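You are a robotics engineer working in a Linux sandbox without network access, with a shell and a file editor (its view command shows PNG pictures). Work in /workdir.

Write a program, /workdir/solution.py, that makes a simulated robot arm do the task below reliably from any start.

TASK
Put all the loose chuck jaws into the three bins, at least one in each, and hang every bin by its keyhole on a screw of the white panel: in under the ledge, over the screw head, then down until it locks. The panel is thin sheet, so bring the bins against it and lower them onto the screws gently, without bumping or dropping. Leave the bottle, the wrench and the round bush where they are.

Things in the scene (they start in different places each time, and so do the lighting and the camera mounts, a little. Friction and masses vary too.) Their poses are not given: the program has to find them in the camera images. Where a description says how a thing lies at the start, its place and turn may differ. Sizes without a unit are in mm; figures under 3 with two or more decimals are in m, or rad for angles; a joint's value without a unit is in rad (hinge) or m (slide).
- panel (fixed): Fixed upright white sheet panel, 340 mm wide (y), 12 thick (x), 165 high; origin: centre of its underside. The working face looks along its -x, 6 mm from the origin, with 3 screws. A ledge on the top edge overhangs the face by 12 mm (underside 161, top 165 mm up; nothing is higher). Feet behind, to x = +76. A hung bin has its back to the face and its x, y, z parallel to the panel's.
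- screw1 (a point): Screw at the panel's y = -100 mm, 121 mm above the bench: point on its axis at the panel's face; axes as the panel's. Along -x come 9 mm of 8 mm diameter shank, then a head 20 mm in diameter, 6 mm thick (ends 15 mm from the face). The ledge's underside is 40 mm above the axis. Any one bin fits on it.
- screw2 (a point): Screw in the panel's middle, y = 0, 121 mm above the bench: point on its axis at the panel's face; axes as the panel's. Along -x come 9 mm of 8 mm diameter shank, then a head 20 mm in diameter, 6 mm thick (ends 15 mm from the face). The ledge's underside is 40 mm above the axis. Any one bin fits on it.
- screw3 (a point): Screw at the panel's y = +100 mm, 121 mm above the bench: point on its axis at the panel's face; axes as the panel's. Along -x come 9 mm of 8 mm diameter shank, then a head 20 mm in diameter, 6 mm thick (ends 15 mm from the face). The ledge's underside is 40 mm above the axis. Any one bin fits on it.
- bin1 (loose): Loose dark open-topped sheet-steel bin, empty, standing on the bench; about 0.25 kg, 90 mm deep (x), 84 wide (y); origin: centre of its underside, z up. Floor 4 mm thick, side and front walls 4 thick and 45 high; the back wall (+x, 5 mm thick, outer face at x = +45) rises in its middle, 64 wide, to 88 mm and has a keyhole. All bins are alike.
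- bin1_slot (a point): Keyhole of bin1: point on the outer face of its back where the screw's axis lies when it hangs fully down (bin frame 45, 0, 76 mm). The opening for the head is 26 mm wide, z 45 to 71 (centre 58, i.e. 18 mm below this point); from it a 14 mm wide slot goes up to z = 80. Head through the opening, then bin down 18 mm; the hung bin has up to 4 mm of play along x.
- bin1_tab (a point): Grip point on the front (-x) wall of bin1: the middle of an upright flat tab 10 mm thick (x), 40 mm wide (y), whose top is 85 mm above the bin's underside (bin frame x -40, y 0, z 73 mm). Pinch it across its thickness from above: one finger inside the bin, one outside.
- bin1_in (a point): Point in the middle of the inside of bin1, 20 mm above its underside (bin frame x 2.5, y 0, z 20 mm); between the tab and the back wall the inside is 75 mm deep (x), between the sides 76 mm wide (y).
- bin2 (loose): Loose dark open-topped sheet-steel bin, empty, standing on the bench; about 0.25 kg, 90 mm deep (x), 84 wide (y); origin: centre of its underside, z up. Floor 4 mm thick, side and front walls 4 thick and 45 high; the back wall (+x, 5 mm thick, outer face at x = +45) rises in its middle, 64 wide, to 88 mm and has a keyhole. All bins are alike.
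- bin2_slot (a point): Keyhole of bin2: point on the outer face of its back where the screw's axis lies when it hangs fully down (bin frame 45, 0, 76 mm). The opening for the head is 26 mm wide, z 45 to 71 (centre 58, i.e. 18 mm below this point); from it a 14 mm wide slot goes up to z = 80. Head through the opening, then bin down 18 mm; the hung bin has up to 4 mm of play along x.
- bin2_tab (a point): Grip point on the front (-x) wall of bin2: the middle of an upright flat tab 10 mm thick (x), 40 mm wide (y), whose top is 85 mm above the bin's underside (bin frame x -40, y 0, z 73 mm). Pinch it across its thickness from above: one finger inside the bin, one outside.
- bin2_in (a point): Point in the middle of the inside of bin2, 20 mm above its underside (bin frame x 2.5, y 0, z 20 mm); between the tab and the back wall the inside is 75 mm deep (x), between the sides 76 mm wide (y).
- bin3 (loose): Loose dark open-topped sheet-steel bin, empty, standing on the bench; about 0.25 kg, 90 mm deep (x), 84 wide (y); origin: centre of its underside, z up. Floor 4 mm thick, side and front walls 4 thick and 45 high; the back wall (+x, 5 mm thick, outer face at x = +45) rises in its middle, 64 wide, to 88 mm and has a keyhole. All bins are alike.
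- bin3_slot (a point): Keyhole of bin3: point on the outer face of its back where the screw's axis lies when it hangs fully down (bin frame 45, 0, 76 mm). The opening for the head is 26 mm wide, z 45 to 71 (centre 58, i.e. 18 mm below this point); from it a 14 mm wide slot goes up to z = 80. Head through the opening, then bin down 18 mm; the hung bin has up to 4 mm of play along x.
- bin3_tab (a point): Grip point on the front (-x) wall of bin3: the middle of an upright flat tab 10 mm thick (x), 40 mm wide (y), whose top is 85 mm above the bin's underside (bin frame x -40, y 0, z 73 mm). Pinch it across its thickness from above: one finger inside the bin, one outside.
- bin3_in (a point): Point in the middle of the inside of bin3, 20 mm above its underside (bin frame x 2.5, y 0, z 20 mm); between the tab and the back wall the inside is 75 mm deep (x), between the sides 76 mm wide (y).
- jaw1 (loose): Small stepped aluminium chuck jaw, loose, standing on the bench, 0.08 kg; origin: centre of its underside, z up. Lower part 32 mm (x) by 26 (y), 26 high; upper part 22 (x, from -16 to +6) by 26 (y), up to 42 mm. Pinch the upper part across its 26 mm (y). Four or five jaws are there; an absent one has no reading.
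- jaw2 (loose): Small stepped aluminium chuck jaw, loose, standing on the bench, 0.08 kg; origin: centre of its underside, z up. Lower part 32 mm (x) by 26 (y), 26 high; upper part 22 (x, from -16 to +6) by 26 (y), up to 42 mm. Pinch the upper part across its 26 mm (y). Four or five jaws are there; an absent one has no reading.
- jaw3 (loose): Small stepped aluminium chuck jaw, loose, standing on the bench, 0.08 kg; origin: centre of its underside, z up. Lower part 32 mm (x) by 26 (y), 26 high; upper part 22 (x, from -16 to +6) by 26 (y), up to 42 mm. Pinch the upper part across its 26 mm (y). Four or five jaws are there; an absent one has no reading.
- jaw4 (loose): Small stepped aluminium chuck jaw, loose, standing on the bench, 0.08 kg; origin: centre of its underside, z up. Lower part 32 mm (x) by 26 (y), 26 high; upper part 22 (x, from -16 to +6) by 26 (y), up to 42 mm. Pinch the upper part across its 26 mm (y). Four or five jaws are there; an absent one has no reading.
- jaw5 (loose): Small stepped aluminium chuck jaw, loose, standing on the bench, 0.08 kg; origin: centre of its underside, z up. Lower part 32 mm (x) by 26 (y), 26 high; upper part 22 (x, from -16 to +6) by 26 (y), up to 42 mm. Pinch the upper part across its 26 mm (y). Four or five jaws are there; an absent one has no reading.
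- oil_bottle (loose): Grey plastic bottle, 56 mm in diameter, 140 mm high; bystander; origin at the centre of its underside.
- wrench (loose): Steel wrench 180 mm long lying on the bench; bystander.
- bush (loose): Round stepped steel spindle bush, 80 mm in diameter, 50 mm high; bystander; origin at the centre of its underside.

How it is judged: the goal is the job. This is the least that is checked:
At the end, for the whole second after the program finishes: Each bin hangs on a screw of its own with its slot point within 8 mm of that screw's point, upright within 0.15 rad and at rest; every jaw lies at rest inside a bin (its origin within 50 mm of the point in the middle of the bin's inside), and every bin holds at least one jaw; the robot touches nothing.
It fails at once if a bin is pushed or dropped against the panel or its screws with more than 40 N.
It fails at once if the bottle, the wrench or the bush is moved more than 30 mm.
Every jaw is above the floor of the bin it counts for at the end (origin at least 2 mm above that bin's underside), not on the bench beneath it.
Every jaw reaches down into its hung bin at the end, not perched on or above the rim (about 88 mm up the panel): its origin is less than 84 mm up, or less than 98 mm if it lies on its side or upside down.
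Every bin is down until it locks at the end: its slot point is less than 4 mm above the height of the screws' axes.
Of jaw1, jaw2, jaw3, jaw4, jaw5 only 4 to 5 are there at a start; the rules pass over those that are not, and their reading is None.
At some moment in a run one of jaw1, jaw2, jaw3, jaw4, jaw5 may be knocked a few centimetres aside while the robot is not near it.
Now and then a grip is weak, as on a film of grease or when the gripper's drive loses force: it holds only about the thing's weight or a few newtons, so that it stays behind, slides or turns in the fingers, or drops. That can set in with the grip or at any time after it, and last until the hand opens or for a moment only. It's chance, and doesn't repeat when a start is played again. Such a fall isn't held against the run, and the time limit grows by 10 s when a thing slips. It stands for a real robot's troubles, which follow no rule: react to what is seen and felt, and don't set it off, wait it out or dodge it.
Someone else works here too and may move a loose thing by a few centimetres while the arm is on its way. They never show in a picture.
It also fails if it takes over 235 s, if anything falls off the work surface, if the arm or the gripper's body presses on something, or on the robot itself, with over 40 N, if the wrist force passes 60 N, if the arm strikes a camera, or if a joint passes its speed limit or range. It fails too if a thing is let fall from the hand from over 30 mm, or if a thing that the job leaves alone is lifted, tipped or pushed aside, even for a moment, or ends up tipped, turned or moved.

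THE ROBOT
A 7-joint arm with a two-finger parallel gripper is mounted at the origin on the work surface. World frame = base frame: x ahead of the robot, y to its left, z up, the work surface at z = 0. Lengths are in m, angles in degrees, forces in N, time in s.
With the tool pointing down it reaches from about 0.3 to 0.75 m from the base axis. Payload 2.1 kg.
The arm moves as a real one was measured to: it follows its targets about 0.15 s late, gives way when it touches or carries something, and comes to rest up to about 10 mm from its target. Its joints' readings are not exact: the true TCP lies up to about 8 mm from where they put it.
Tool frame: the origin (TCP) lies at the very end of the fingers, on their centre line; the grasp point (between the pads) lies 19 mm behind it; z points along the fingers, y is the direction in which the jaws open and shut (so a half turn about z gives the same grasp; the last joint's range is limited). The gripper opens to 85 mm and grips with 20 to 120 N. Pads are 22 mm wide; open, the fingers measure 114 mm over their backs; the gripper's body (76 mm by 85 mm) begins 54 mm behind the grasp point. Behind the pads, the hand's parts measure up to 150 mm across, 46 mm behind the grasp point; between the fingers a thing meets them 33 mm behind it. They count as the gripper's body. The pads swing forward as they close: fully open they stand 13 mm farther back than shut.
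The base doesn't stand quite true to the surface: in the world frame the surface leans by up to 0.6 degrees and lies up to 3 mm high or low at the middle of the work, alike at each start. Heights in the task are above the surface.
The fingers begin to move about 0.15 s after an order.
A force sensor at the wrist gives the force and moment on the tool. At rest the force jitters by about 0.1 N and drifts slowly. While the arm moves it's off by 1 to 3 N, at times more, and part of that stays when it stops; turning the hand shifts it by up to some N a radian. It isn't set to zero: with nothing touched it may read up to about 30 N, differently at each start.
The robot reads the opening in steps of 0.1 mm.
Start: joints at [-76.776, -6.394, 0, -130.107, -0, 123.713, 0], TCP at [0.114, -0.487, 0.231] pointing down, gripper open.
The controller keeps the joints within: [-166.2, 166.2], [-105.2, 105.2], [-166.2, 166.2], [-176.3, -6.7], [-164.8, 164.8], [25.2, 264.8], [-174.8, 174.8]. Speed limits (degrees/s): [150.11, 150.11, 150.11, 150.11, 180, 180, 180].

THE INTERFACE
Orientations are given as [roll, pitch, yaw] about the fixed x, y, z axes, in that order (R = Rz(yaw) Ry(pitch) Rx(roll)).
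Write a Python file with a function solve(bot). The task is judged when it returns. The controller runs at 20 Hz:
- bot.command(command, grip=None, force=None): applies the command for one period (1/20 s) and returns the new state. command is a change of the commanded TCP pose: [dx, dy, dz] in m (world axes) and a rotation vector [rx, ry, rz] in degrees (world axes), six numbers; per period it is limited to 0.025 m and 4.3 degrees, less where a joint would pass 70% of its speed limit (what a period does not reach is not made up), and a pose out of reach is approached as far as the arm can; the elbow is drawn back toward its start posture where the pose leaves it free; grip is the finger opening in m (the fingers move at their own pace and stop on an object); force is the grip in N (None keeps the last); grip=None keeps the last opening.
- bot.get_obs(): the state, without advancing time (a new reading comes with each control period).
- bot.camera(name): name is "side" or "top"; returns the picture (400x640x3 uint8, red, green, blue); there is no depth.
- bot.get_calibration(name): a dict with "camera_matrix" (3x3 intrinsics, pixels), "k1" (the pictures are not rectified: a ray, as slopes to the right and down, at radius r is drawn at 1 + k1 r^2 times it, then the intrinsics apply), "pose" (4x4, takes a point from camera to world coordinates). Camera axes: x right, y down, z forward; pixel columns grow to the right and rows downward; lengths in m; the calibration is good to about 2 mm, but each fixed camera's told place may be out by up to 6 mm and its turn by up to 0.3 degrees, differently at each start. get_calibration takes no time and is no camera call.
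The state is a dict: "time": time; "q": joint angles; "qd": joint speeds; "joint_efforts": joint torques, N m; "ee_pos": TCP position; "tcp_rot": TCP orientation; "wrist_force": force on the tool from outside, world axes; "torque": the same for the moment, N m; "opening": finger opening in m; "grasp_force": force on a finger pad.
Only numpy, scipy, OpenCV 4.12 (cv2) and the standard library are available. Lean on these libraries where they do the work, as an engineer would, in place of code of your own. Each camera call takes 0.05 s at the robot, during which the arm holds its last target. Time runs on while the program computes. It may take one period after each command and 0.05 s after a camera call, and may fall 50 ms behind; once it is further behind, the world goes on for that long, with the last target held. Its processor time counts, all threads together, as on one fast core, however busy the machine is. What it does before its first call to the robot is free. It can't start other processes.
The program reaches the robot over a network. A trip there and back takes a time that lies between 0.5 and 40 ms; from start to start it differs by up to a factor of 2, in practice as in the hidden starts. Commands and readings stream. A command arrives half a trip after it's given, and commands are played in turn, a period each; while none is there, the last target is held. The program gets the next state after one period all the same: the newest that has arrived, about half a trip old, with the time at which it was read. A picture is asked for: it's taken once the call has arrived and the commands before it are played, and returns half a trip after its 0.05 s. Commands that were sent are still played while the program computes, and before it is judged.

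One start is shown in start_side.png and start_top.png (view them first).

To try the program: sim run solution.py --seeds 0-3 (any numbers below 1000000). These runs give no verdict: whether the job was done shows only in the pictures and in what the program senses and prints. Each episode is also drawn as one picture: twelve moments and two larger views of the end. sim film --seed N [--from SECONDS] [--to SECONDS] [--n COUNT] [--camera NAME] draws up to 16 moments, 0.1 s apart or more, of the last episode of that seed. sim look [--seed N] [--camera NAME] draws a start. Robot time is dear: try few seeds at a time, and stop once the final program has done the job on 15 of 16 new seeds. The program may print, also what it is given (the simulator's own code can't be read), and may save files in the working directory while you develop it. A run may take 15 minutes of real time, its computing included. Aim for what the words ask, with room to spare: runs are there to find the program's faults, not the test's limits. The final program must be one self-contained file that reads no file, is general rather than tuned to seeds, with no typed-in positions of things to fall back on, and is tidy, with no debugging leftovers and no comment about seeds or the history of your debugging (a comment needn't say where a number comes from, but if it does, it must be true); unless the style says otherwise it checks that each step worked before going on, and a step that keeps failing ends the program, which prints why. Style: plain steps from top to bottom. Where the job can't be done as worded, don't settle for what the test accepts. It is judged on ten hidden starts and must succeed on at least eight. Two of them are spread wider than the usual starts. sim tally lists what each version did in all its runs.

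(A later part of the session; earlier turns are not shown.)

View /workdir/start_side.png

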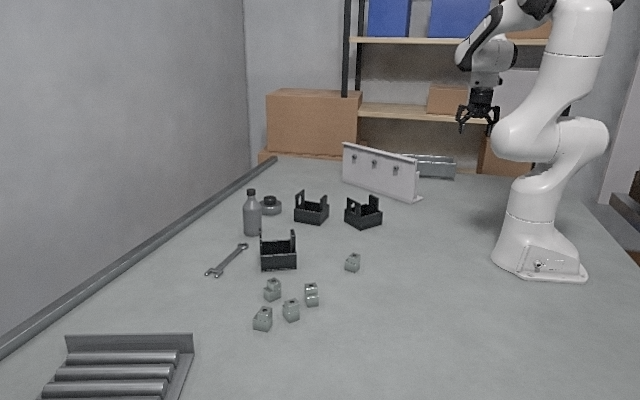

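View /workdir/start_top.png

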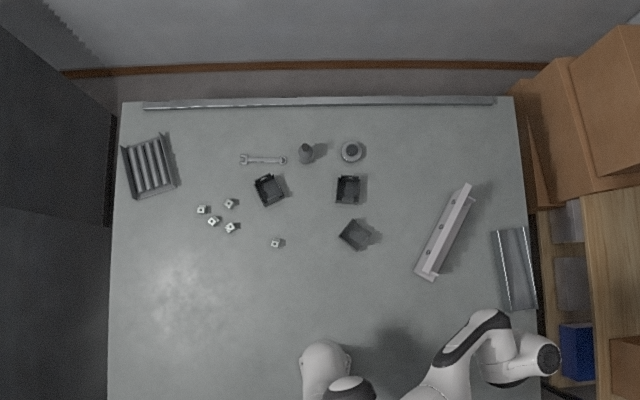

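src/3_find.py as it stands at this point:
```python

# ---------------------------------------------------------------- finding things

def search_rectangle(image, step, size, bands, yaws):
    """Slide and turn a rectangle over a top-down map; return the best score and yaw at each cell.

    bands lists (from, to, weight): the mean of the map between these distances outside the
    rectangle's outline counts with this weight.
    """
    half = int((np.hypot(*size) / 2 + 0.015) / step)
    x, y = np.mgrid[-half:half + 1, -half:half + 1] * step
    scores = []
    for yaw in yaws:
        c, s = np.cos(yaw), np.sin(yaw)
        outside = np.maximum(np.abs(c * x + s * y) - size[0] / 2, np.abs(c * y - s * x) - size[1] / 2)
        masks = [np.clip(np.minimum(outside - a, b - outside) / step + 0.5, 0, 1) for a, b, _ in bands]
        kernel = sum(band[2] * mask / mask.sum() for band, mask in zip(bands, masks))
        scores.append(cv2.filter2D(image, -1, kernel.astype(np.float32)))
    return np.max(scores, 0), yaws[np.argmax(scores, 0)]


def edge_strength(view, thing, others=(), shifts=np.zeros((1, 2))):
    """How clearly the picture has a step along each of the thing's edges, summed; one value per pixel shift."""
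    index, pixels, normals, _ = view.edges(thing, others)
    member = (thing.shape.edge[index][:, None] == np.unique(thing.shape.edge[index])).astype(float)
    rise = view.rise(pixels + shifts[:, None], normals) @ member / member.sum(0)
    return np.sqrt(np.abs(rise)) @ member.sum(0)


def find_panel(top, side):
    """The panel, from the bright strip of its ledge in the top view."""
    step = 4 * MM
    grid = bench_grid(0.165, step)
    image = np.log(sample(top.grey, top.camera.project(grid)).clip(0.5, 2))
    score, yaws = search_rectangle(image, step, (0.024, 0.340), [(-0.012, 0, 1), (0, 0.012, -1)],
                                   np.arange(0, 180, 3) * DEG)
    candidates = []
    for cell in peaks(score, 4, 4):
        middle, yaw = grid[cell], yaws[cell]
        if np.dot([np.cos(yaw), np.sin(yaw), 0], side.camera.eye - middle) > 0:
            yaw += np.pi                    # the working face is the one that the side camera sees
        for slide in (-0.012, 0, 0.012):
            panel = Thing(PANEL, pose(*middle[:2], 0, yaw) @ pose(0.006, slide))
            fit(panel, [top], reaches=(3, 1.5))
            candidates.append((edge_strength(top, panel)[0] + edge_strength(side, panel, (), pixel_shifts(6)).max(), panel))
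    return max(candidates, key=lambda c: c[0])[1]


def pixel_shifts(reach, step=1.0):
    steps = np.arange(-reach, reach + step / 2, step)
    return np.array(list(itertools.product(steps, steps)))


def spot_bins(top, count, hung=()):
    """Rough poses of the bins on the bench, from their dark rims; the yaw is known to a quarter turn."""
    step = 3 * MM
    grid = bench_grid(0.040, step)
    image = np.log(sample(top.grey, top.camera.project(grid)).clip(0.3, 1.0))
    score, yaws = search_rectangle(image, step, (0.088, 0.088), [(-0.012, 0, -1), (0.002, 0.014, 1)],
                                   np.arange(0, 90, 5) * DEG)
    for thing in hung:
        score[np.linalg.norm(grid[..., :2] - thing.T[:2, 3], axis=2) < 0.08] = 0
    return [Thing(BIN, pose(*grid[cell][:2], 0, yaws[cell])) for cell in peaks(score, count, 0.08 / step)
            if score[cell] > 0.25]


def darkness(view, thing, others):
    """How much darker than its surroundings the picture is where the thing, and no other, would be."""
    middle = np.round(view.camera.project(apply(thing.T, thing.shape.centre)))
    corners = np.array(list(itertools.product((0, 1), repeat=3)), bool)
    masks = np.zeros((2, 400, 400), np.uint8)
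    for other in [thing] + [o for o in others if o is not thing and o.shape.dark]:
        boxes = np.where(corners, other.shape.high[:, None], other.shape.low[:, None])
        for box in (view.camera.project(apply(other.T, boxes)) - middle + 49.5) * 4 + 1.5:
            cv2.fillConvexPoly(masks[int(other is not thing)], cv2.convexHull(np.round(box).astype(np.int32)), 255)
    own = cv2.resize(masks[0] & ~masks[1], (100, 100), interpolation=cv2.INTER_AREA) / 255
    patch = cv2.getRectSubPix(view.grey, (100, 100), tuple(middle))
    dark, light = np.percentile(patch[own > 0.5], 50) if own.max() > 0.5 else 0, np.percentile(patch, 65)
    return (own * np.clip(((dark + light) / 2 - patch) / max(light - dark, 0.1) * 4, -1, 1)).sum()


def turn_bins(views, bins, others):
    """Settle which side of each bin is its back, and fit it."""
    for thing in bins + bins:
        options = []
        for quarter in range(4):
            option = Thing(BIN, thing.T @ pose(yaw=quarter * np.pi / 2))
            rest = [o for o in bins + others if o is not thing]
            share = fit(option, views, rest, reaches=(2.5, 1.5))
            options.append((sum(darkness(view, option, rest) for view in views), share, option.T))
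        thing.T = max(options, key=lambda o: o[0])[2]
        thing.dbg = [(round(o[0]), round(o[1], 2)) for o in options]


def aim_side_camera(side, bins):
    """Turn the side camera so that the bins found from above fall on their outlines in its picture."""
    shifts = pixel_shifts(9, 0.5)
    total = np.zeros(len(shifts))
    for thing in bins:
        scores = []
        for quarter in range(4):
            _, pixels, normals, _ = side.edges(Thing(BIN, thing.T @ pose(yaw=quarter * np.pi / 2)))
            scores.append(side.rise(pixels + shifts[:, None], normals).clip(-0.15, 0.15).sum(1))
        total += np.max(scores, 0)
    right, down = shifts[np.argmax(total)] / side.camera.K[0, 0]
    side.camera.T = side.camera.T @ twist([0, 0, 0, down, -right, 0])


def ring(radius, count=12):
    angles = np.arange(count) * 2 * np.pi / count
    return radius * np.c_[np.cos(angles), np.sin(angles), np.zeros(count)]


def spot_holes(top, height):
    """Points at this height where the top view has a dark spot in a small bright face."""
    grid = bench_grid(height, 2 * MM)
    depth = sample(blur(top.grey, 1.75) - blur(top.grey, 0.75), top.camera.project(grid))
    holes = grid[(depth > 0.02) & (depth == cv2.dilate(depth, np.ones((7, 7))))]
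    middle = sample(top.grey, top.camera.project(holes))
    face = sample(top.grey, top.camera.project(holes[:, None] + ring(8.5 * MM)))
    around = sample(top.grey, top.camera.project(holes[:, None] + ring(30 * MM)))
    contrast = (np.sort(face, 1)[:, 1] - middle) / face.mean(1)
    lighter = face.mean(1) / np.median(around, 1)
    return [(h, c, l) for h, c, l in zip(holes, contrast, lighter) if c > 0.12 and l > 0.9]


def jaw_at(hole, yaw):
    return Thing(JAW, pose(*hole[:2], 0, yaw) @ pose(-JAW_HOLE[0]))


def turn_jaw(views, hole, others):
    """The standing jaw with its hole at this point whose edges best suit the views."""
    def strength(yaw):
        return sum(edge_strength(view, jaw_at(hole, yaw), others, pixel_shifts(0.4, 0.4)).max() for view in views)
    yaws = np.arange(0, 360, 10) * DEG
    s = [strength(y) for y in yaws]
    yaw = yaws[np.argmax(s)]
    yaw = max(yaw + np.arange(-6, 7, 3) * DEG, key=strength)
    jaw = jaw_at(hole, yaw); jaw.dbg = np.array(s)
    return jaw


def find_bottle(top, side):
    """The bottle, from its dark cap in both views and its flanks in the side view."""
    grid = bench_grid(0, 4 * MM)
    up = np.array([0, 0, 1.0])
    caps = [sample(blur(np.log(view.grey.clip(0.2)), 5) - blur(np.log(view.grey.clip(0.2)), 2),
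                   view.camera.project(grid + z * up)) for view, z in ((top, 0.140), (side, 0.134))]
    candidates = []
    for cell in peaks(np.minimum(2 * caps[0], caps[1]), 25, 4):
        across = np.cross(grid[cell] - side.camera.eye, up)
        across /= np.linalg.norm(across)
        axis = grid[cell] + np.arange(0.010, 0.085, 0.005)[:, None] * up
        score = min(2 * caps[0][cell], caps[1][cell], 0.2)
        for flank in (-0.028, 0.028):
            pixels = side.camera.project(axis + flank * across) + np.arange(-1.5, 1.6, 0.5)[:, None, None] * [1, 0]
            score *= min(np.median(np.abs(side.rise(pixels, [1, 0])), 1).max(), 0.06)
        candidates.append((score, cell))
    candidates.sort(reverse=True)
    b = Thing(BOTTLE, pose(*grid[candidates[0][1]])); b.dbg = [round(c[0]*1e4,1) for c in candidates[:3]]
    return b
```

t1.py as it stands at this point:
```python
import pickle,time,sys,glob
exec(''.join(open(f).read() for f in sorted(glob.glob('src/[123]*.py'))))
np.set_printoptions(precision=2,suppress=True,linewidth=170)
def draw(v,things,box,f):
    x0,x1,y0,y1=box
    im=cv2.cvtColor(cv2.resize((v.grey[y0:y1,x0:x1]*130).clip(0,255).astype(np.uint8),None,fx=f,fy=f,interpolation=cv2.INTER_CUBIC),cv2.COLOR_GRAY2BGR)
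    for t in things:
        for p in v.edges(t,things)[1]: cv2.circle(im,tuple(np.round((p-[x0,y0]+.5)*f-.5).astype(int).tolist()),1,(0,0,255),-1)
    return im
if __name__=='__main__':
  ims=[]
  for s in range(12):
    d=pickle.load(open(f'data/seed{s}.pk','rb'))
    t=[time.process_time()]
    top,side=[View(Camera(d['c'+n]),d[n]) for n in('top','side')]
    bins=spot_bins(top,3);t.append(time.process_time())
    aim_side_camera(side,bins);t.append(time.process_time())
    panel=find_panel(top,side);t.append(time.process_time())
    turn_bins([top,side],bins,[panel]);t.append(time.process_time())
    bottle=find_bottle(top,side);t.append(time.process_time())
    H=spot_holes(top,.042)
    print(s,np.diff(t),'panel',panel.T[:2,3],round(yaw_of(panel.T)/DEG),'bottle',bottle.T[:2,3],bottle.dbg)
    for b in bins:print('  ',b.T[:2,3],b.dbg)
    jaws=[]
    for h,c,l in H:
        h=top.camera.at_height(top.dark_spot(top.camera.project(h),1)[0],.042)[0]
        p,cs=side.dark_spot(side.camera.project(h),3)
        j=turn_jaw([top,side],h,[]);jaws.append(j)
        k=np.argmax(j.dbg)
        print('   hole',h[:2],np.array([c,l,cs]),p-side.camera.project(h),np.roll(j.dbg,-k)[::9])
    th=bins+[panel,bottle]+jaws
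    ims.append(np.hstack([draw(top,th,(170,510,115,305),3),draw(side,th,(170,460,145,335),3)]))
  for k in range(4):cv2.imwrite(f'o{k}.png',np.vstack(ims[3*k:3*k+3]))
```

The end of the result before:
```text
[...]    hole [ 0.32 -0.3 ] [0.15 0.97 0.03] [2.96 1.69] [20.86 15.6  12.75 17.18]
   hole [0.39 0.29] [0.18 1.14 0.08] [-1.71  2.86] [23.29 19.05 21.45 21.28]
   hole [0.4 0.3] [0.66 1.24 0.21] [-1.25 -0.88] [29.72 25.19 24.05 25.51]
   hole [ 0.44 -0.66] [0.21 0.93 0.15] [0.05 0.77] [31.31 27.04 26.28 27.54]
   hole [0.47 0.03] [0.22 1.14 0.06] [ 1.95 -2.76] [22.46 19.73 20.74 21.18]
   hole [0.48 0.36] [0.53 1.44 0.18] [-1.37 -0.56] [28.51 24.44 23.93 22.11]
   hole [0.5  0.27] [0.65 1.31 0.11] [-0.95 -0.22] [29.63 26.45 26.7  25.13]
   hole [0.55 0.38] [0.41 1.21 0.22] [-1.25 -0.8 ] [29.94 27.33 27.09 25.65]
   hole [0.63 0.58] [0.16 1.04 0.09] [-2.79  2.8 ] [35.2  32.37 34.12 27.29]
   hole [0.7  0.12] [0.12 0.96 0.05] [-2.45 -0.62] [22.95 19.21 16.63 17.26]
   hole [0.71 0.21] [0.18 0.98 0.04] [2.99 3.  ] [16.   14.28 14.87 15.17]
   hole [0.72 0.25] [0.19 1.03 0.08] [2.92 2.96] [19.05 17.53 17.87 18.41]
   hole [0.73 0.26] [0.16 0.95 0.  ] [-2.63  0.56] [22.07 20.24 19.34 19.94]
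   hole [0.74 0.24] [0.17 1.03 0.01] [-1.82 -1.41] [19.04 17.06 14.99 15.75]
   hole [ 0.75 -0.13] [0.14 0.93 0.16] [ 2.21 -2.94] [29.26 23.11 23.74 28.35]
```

```bash
cd /workdir; sed -i 's/if c > 0.12 and l > 0.9/if c > 0.36 and l > 1.03/' src/3_find.py; OMP_NUM_THREADS=1 python3 t1.py >/dev/null
```

View /workdir/o0.png

View /workdir/o1.png

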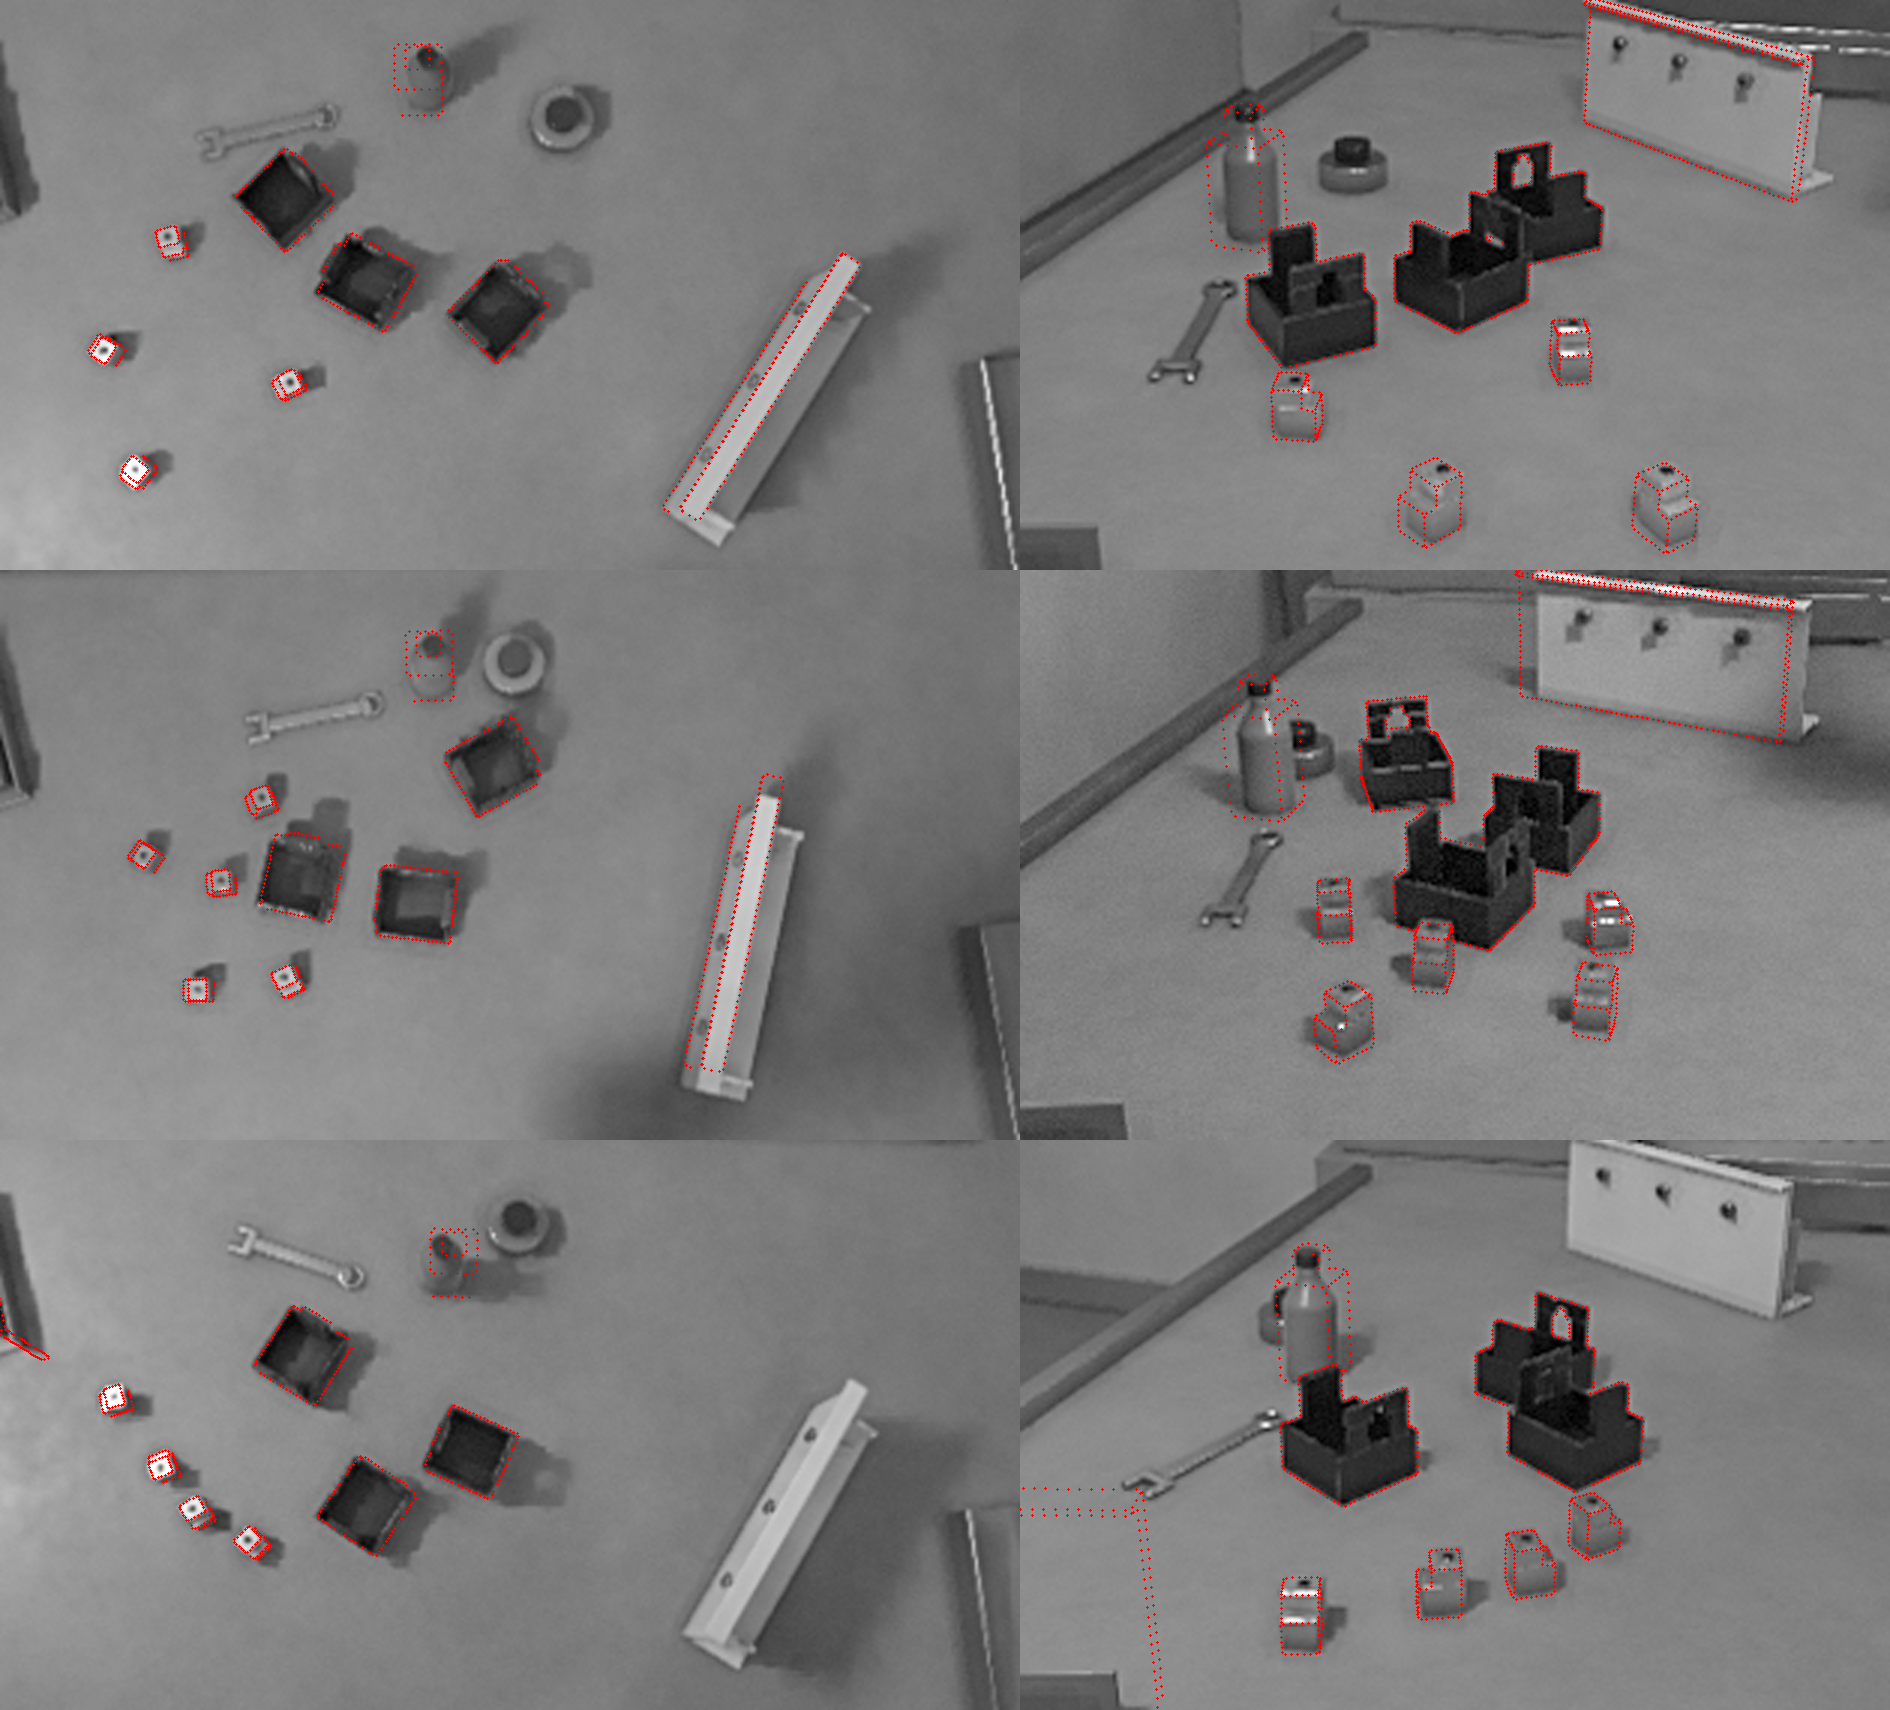

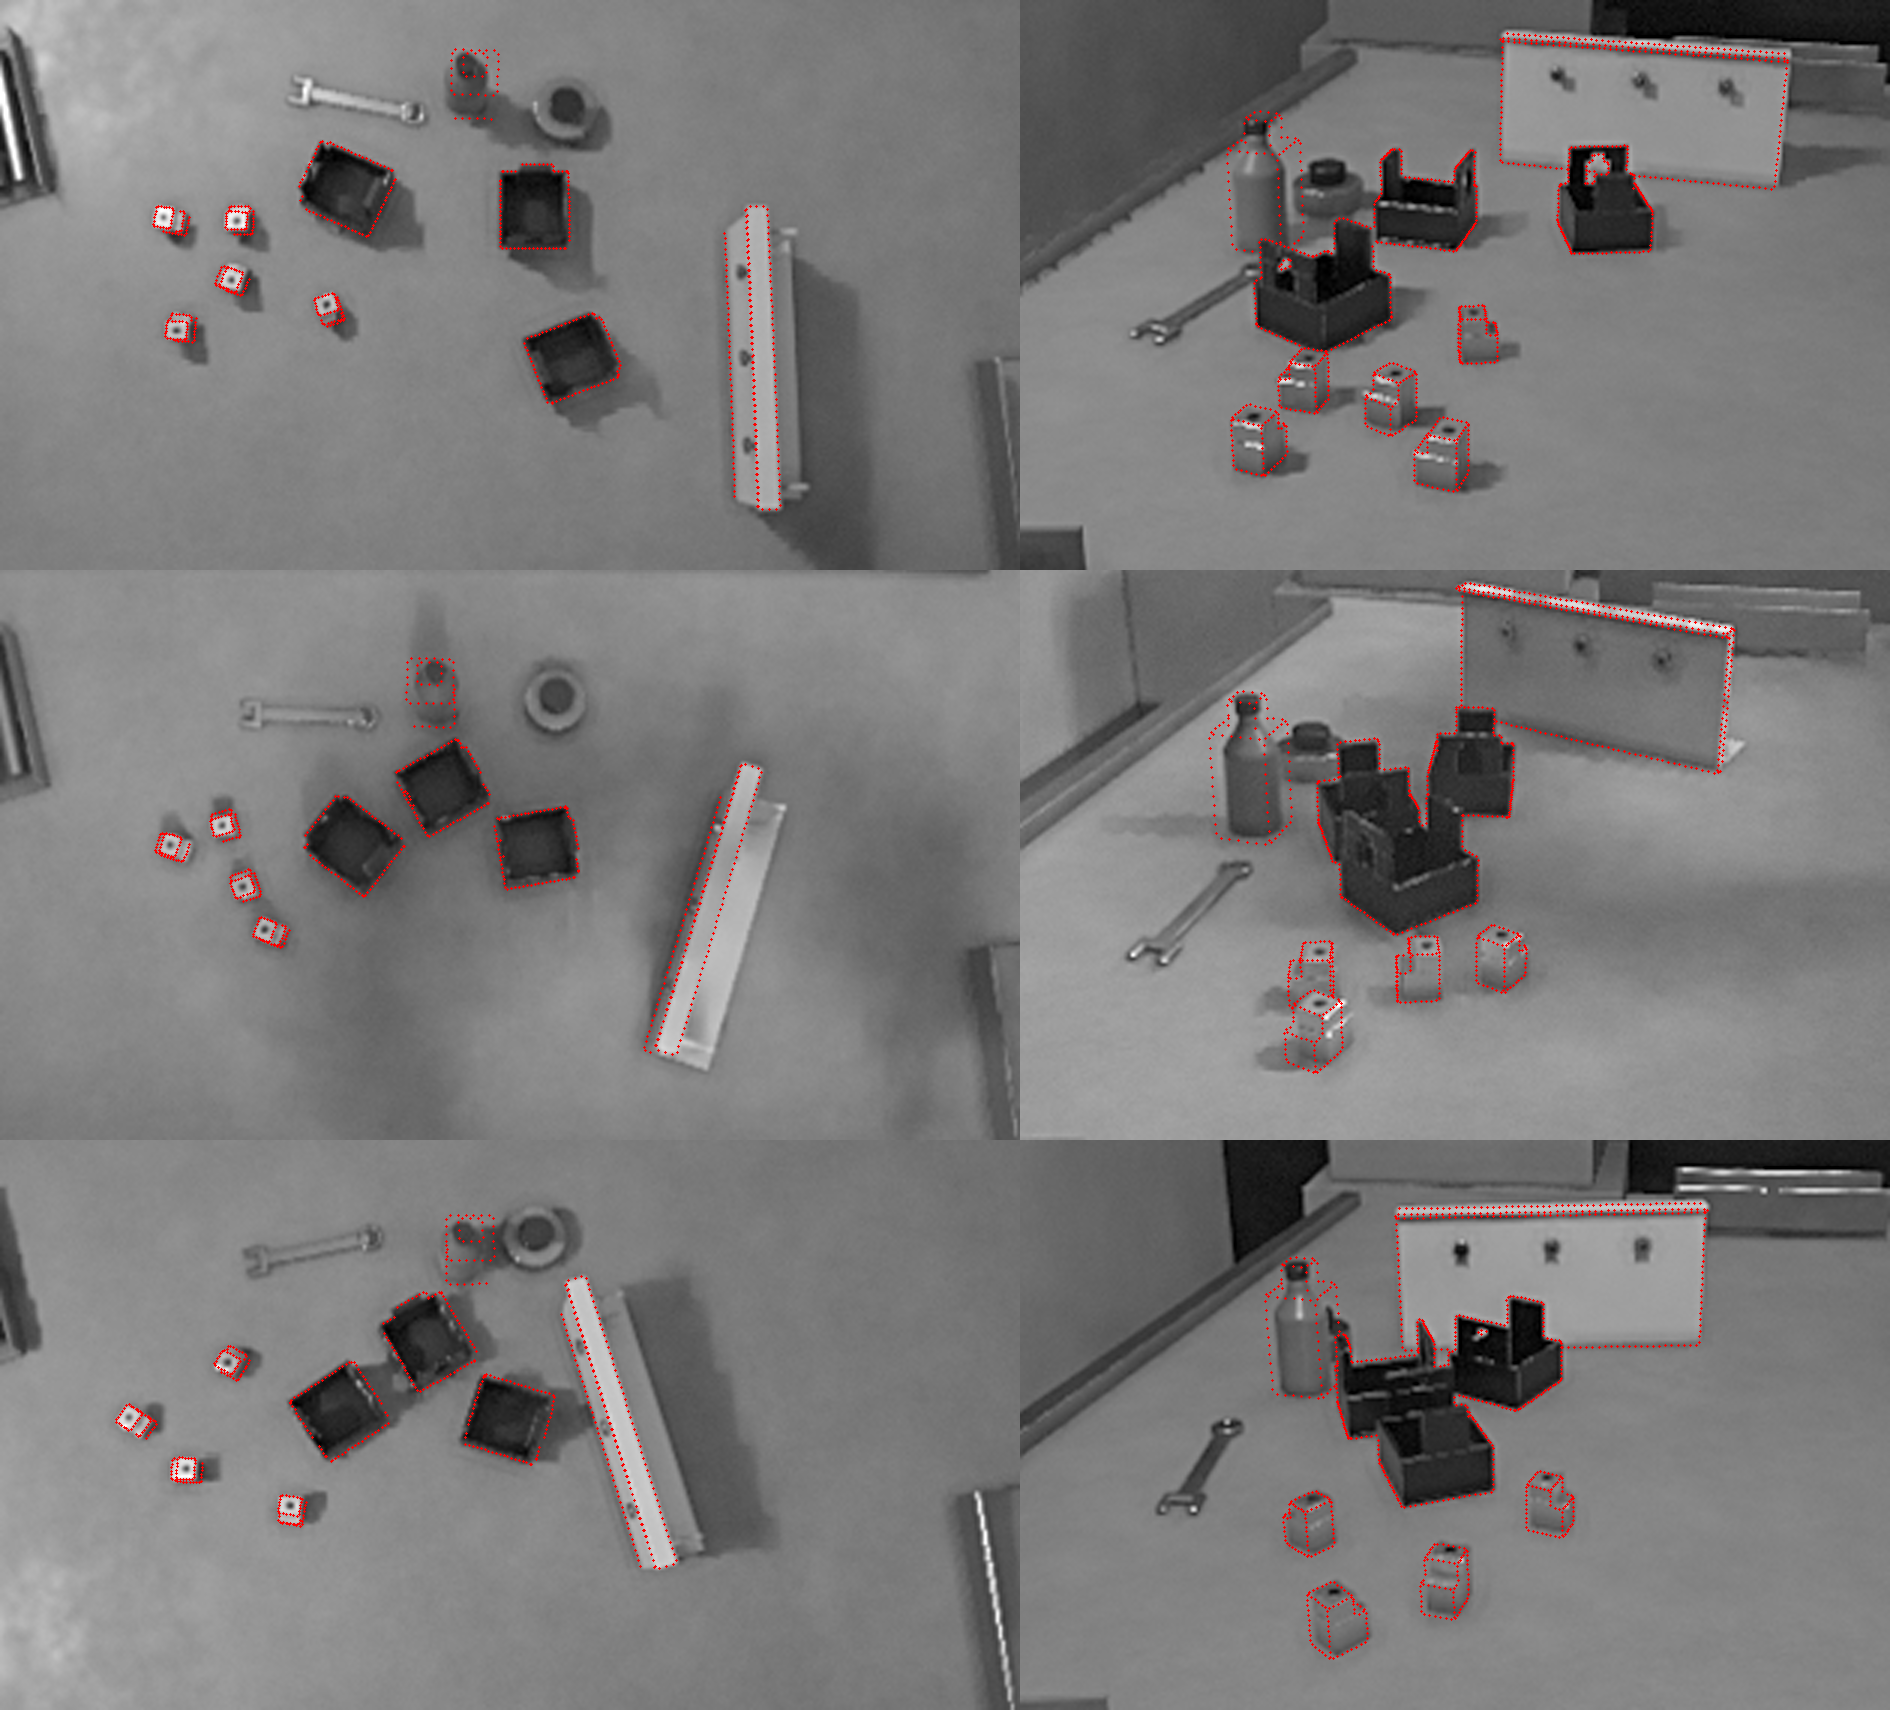

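```bash
cd /workdir; python3 - <<'E'
import re
s=open('src/3_find.py').read()
a=s.index('def find_panel');b=s.index('def pixel_shifts')
s=s[:a]+'''def find_panel(top, side):
    """The panel, from the bright strip of its ledge in the top view."""
    def clarity(panel):
        total = 0
        for view, shifts in ((top, pixel_shifts(0)), (side, pixel_shifts(2))):
            rise, counts = edge_rises(view, panel, (), shifts)
            total += (np.minimum(np.abs(rise), 0.08) @ np.sqrt(counts)).max() / np.sqrt(counts).sum()
        return total

    step = 5 * MM
    grid = bench_grid(0.165, step)
    image = np.log(sample(top.grey, top.camera.project(grid)).clip(0.8, 1.6))
    score, yaws = search_rectangle(image, step, (0.024, 0.340), [(-0.012, 0, 1), (0, 0.012, -1)],
                                   np.arange(0, 180, 4) * DEG)
    candidates = []
    for cell in peaks(score, 4, 6):
        middle, yaw = grid[cell], yaws[cell]
        if np.dot([np.cos(yaw), np.sin(yaw), 0], side.camera.eye - middle) > 0:
            yaw += np.pi                    # the working face is the one that the side camera sees
        rough = Thing(PANEL, pose(*middle[:2], 0, yaw) @ pose(0.006))
        fit(rough, [top], reaches=(3, 1.5))
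        candidates += [Thing(PANEL, rough.T @ pose(0, slide)) for slide in np.arange(-40, 41, 4) * MM]
    panel = max(candidates, key=clarity)
    fit(panel, [top], reaches=(1.5, 1.5))
    panel.dbg=np.array([clarity(c) for c in candidates]).reshape(4,-1).max(1)*100
    return panel


'''+s[b:]
a=s.index('def edge_strength');b=s.index('def find_panel')
s=s[:a]+'''def edge_rises(view, thing, others, shifts):
    """Mean slope of the brightness across each visible edge, for each pixel shift, and the edges' lengths."""
    index, pixels, normals, _ = view.edges(thing, others)
    member = (thing.shape.edge[index][:, None] == np.unique(thing.shape.edge[index])).astype(float)
    return view.rise(pixels + shifts[:, None], normals) @ member / member.sum(0), member.sum(0)


def edge_strength(view, thing, others):
    rise, counts = edge_rises(view, thing, others, pixel_shifts(0.4, 0.4))
    return (np.sqrt(np.abs(rise)) @ counts).max()


'''+s[b:]
s=s.replace("edge_strength(view, jaw_at(hole, yaw), others, pixel_shifts(0.4, 0.4)).max()","edge_strength(view, jaw_at(hole, yaw), others)")
s=s.replace("min(2 * caps[0][cell], caps[1][cell], 0.2)","np.sqrt(max(caps[0][cell] * caps[1][cell], 0))").replace("peaks(np.minimum(2 * caps[0], caps[1]), 25, 4)","peaks(caps[0].clip(0) * caps[1].clip(0), 25, 6)")
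open('src/3_find.py','w').write(s)
E
cat > src/4_rig.py <<'E'

# ---------------------------------------------------------------- the arm's geometry and the calibration

LINKS = [(0, 0.333, 0), (0, 0, -90), (0, 0.316, 90), (0.0825, 0, 90),
         (-0.0825, 0.384, -90), (0, 0, 90), (0.088, 0, 90)]     # a, d, alpha in degrees (modified DH)
FLANGE, TOOL = 0.107, 0.2804                                    # from joint 7 along its axis


def joint_frames(q):
    frames, T = [], np.eye(4)
    for (a, d, alpha), angle in zip(LINKS, q):
        T = T @ twist([a, 0, 0, alpha * DEG, 0, 0]) @ pose(0, 0, d, angle)
        frames.append(T)
    return np.array(frames)


def jacobian(frames, reach):
    axes, origins = frames[:, :3, 2], frames[:, :3, 3]
    return np.vstack([np.cross(axes, origins[6] + reach * axes[6] - origins).T, axes.T])

E
cat > src/5_arm.py <<'E'

# ---------------------------------------------------------------- moving the arm

class Arm:
    """Follows a reference pose of the TCP, making up for the friction in the joints."""

    PERIOD, LAG = 0.05, 3                                       # s; periods that the arm runs late
    JOINT_SPRING = np.diag([40, 30, 50, 25, 35, 25, 10.0])      # N m / rad
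    FLANGE_SPRING = np.diag([750, 750, 750, 15, 15, 15.0])      # N / m and N m / rad
    FRICTION = np.array([0.15, 1.45, 0.15, 0.8, 0.6, 0.75, 0.25])   # N m
    SAG = np.array([0, -0.75, 0, 0.28, 0, 0.09, 0])             # N m
    BAND = np.array([0.2, 0.1, 0.2, 0.1, 0.3, 0.15, 0.4]) * DEG  # error at which all friction is made up

    def __init__(self, bot, rig):
        self.bot, self.rig = bot, rig
        self.state = bot.get_obs()
        self.sent = self.tcp
        self.trim = np.zeros(7)
        self.load = 0.0
        self.history = [self.tcp] * (self.LAG + 1)

    @property
    def q(self):
        return np.array(self.state["q"]) * DEG

    @property
    def tcp(self):
        return self.rig.tcp(self.q)

    @property
    def goal(self):
        return self.history[-1]

    @property
    def force(self):
        return np.array(self.state["wrist_force"])

    def step(self, goal, grip=None, force=None):
        frames = joint_frames(self.q)
        J, at_flange = jacobian(frames, TOOL), jacobian(frames, FLANGE)
        spring = at_flange.T @ self.FLANGE_SPRING @ at_flange + self.JOINT_SPRING
        self.history = self.history[1:] + [goal]
        to_joints = np.linalg.pinv(J)
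        behind = to_joints @ difference(self.history[0], self.tcp)
        ahead = to_joints @ difference(goal, self.history[0])
        if np.abs(ahead).max() < 1.2 * DEG:
            self.trim += np.clip(0.12 * spring.diagonal() * behind, -0.08, 0.08)
            self.trim = np.clip(self.trim, -self.TRIM, self.TRIM)
        else:
            self.trim *= 0.85
        torque = (self.SAG + self.trim + self.load * J[2]
                  + self.FRICTION * np.clip((behind + 0.5 * ahead) / self.BAND, -1, 1))
        target = shifted(goal, J @ np.linalg.solve(spring, torque))
        target = shifted(target, difference(frames[6] @ pose(z=TOOL), self.tcp))
        change = difference(target, self.sent)
        change /= max(1, np.linalg.norm(change[:3]) / 0.024, np.linalg.norm(change[3:]) / (4.2 * DEG))
        self.sent = shifted(self.sent, change)
        self.state = self.bot.command(np.r_[change[:3], change[3:] / DEG], grip, force)

    TRIM = np.array([1.5, 1.5, 1.5, 1.2, 0.7, 0.6, 0.3])

    def wait(self, seconds, grip=None, force=None):
        for _ in range(round(seconds / self.PERIOD)):
            self.step(self.goal, grip, force)

    def settle(self, within=1 * MM, seconds=1.5):
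        good = 0
        for _ in range(round(seconds / self.PERIOD)):
            self.step(self.goal)
            error = difference(self.goal, self.tcp)
            good = good + 1 if max(np.linalg.norm(error[:3]), 0.1 * np.linalg.norm(error[3:])) < within else 0
            if good == 3:
                break

    def move(self, goal, speed=0.35):
        start = self.goal
        change = difference(goal, start)
        length, angle = np.linalg.norm(change[:3]), np.linalg.norm(change[3:])
        seconds = max(1.5 * length / speed, 1.5 * angle / (75 * DEG), np.sqrt(6 * length / 1.2), 0.2)
        count = int(seconds / self.PERIOD) + 1
        for s in np.arange(1, count + 1) / count:
            self.step(shifted(start, change * s * s * (3 - 2 * s)))


def hand_pose(x, y, z, yaw):
    return pose(x, y, z, yaw) @ twist([0, 0, 0, np.pi, 0, 0])

E
cat > exp3_main.py <<'E'
import pickle
class Rig0:
    def tcp(self,q): return joint_frames(q)[6]@pose(z=TOOL)
def solve(bot):
    np.set_printoptions(precision=1,suppress=True,linewidth=200)
    arm=Arm(bot,Rig0());shots=[];touches=[]
    def shot(n=2):
        shots.append(dict(o=bot.get_obs(),top=[bot.camera('top') for _ in range(n)],side=[bot.camera('side') for _ in range(n)]))
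    def go(x,y,z,yaw,v=.35,w=0):
        arm.move(hand_pose(x,y,z,yaw*DEG),v);E=[]
        for i in range(w):
            arm.step(arm.goal);E.append(difference(arm.goal,arm.tcp))
        if w:E=np.array(E);print((x,y,z),np.linalg.norm(E[3::2,:3],axis=1)*1e3,np.linalg.norm(E[3::2,3:],axis=1)/DEG)
    shot(3);arm.wait(.1,0.0)
    go(.3,-.2,.24,-30)
    for x,y in((.35,-.12),(.68,-.2),(.33,.12),(.55,.29),(.4,.47)):
        go(x,y,.2,0);go(x,y,.02,0,w=18);shot()
        f0=arm.force
        for i in range(80):
            arm.step(shifted(arm.goal,[0,0,-.00075,0,0,0]))
            if arm.force[2]-f0[2]>3:break
        touches.append(arm.state);print('touch',arm.tcp[:3,3]*1e3,arm.force-f0)
        go(x,y,.02,0)
        if y!=.29: go(x,y,.02,90,w=14);shot()
        go(x,y,.2,0)
    go(.35,.58,.3,0,w=14);shot()
    go(.35,.58,.3,90,w=14);shot()
    arm.wait(.8,.03);shot()
    pickle.dump((shots,touches,{n:bot.get_calibration(n) for n in('top','side')}),open('exp3.pk','wb'))
E
cat src/[1-5]*.py exp3_main.py > exp3.py; sed -i 's/panel.T\[:2,3\],/panel.T[:2,3],panel.dbg,/' t1.py; OMP_NUM_THREADS=1 python3 t1.py | grep panel;  sim run exp3.py --seeds 0
```

```text
0 [0.59 0.3  1.25 0.66 0.03] panel [ 0.41 -0.36] [15.12 15.04 15.04 11.61] -125 bottle [0.8  0.03] [np.float32(13.4), np.float64(4.0), np.float64(2.9)]
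1 [0.4  0.24 1.06 0.66 0.03] panel [ 0.42 -0.31] [15.81 15.67 12.39 15.09] -105 bottle [0.78 0.04] [np.float32(11.4), np.float64(10.3), np.float64(6.2)]
2 [0.39 0.22 1.03 0.61 0.03] panel [ 0.44 -0.38] [15.91 15.74 15.85 12.23] -121 bottle [0.75 0.02] [np.float32(15.6), np.float64(7.7), np.float32(6.1)]
3 [0.44 0.3  1.54 0.7  0.03] panel [ 0.44 -0.33] [15.92 15.97 15.94 12.98] -88 bottle [0.64 0.12] [np.float32(17.4), np.float32(13.4), np.float32(12.4)]
4 [0.43 0.24 1.08 0.73 0.03] panel [ 0.47 -0.28] [14.39 14.58 14.3  10.97] -108 bottle [0.75 0.04] [np.float32(11.9), np.float32(3.9), np.float64(2.5)]
5 [0.45 0.25 1.11 0.74 0.03] panel [ 0.52 -0.19] [16.   16.   15.36 13.72] -75 bottle [ 0.75 -0.01] [np.float32(13.3), np.float64(1.8), np.float64(1.4)]
6 [0.43 0.23 1.05 0.7  0.03] panel [ 0.51 -0.23] [14.78 14.78 11.48 14.78] -91 bottle [0.75 0.06] [np.float32(12.5), np.float64(12.4), np.float32(8.1)]
7 [0.42 0.25 1.26 0.68 0.03] panel [ 0.58 -0.18] [12.99 12.88 13.17 11.44] -77 bottle [0.72 0.06] [np.float32(14.1), np.float64(4.9), np.float64(2.8)]
8 [0.4  0.23 1.04 0.6  0.03] panel [ 0.42 -0.37] [13.18 12.99 10.32 13.09] -116 bottle [0.75 0.06] [np.float32(12.3), np.float32(6.5), np.float64(2.9)]
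9 [0.4  0.22 1.   0.77 0.03] panel [ 0.53 -0.25] [16.   16.   13.76 12.65] -85 bottle [0.8  0.03] [np.float32(12.0), np.float64(10.7), np.float64(6.4)]
10 [0.45 0.25 1.05 0.56 0.03] panel [ 0.48 -0.3 ] [14.92 14.79 14.92 12.39] -130 bottle [0.76 0.06] [np.float32(11.6), np.float64(3.6), np.float64(1.9)]
11 [0.38 0.21 0.97 0.61 0.02] panel [ 0.46 -0.3 ] [14.99 14.69 15.04 11.41] -104 bottle [0.77 0.08] [np.float32(10.4), np.float64(2.1), np.float64(1.8)]
seed 0: ran (53.35 s)
  peaks (forces smoothed over 0.04 s; joint_speed as a share of its limit): {'wrist_N': 21.06, 'joint_speed': 0.48}; upsets: ['jaw1 knocked at 46.0 s']
  printed:
    (0.35, -0.12, 0.02) [5.  4.5 2.9 1.5 1.6 1.8 1.6 1.3] [0.6 0.4 0.2 0.2 0.2 0.2 0.2 0.2]
    touch [ 350.6 -120.2    2.3] [-13.9   7.7  39.5]
    (0.35, -0.12, 0.02) [1.5 1.5 1.3 0.7 0.1 0.5] [0.7 0.1 0.3 0.4 0.5 0.5]
    (0.68, -0.2, 0.02) [5.1 3.3 2.4 1.4 0.6 1.  1.2 1.4] [0.3 0.3 0.3 0.3 0.3 0.3 0.3 0.3]
    touch [ 680.9 -200.5    4.4] [-3.   1.3  3.4]
    (0.68, -0.2, 0.02) [0.4 0.5 0.2 0.8 1.1 0.4] [0.7 0.2 0.5 0.3 0.3 0.3]
    (0.33, 0.12, 0.02) [5.1 4.7 2.7 0.9 1.6 1.9 1.9 1.7] [0.7 0.5 0.2 0.2 0.2 0.2 0.2 0.1]
    touch [330.6 120.1   2.5] [-15.6  -3.   38.1]
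    (0.33, 0.12, 0.02) [1.2 1.  0.9 0.7 0.5 0.5] [0.7 0.1 0.2 0.3 0.3 0.3]
    (0.55, 0.29, 0.02) [5.6 3.2 1.9 1.3 1.5 1.7 2.  1.9] [0.6 0.2 0.1 0.2 0.3 0.3 0.3 0.3]
    touch [550.5 288.9   4.4] [-5.7 -2.  20.8]
    (0.4, 0.47, 0.02) [5.8 3.1 1.6 1.1 1.6 1.6 1.6 1.5] [0.6 0.3 0.2 0.1 0.1 0.1 0.1 0.1]
    touch [400.6 470.5   5.2] [-4.3 -4.8 14.2]
    (0.4, 0.47, 0.02) [1.4 1.4 1.6 1.3 0.7 1.1] [0.8 0.2 0.4 0.3 0.2 0.2]
    (0.35, 0.58, 0.3) [2.8 1.9 1.9 0.9 0.9 1.1] [0.4 0.2 0.4 0.3 0.3 0.4]
    (0.35, 0.58, 0.3) [1.2 1.1 1.  1.  1.  1. ] [0.9 0.2 0.2 0.2 0.2 0.2]
seed 0 drawn, picture: /workdir/pics/film_17_0.png
1 run
```

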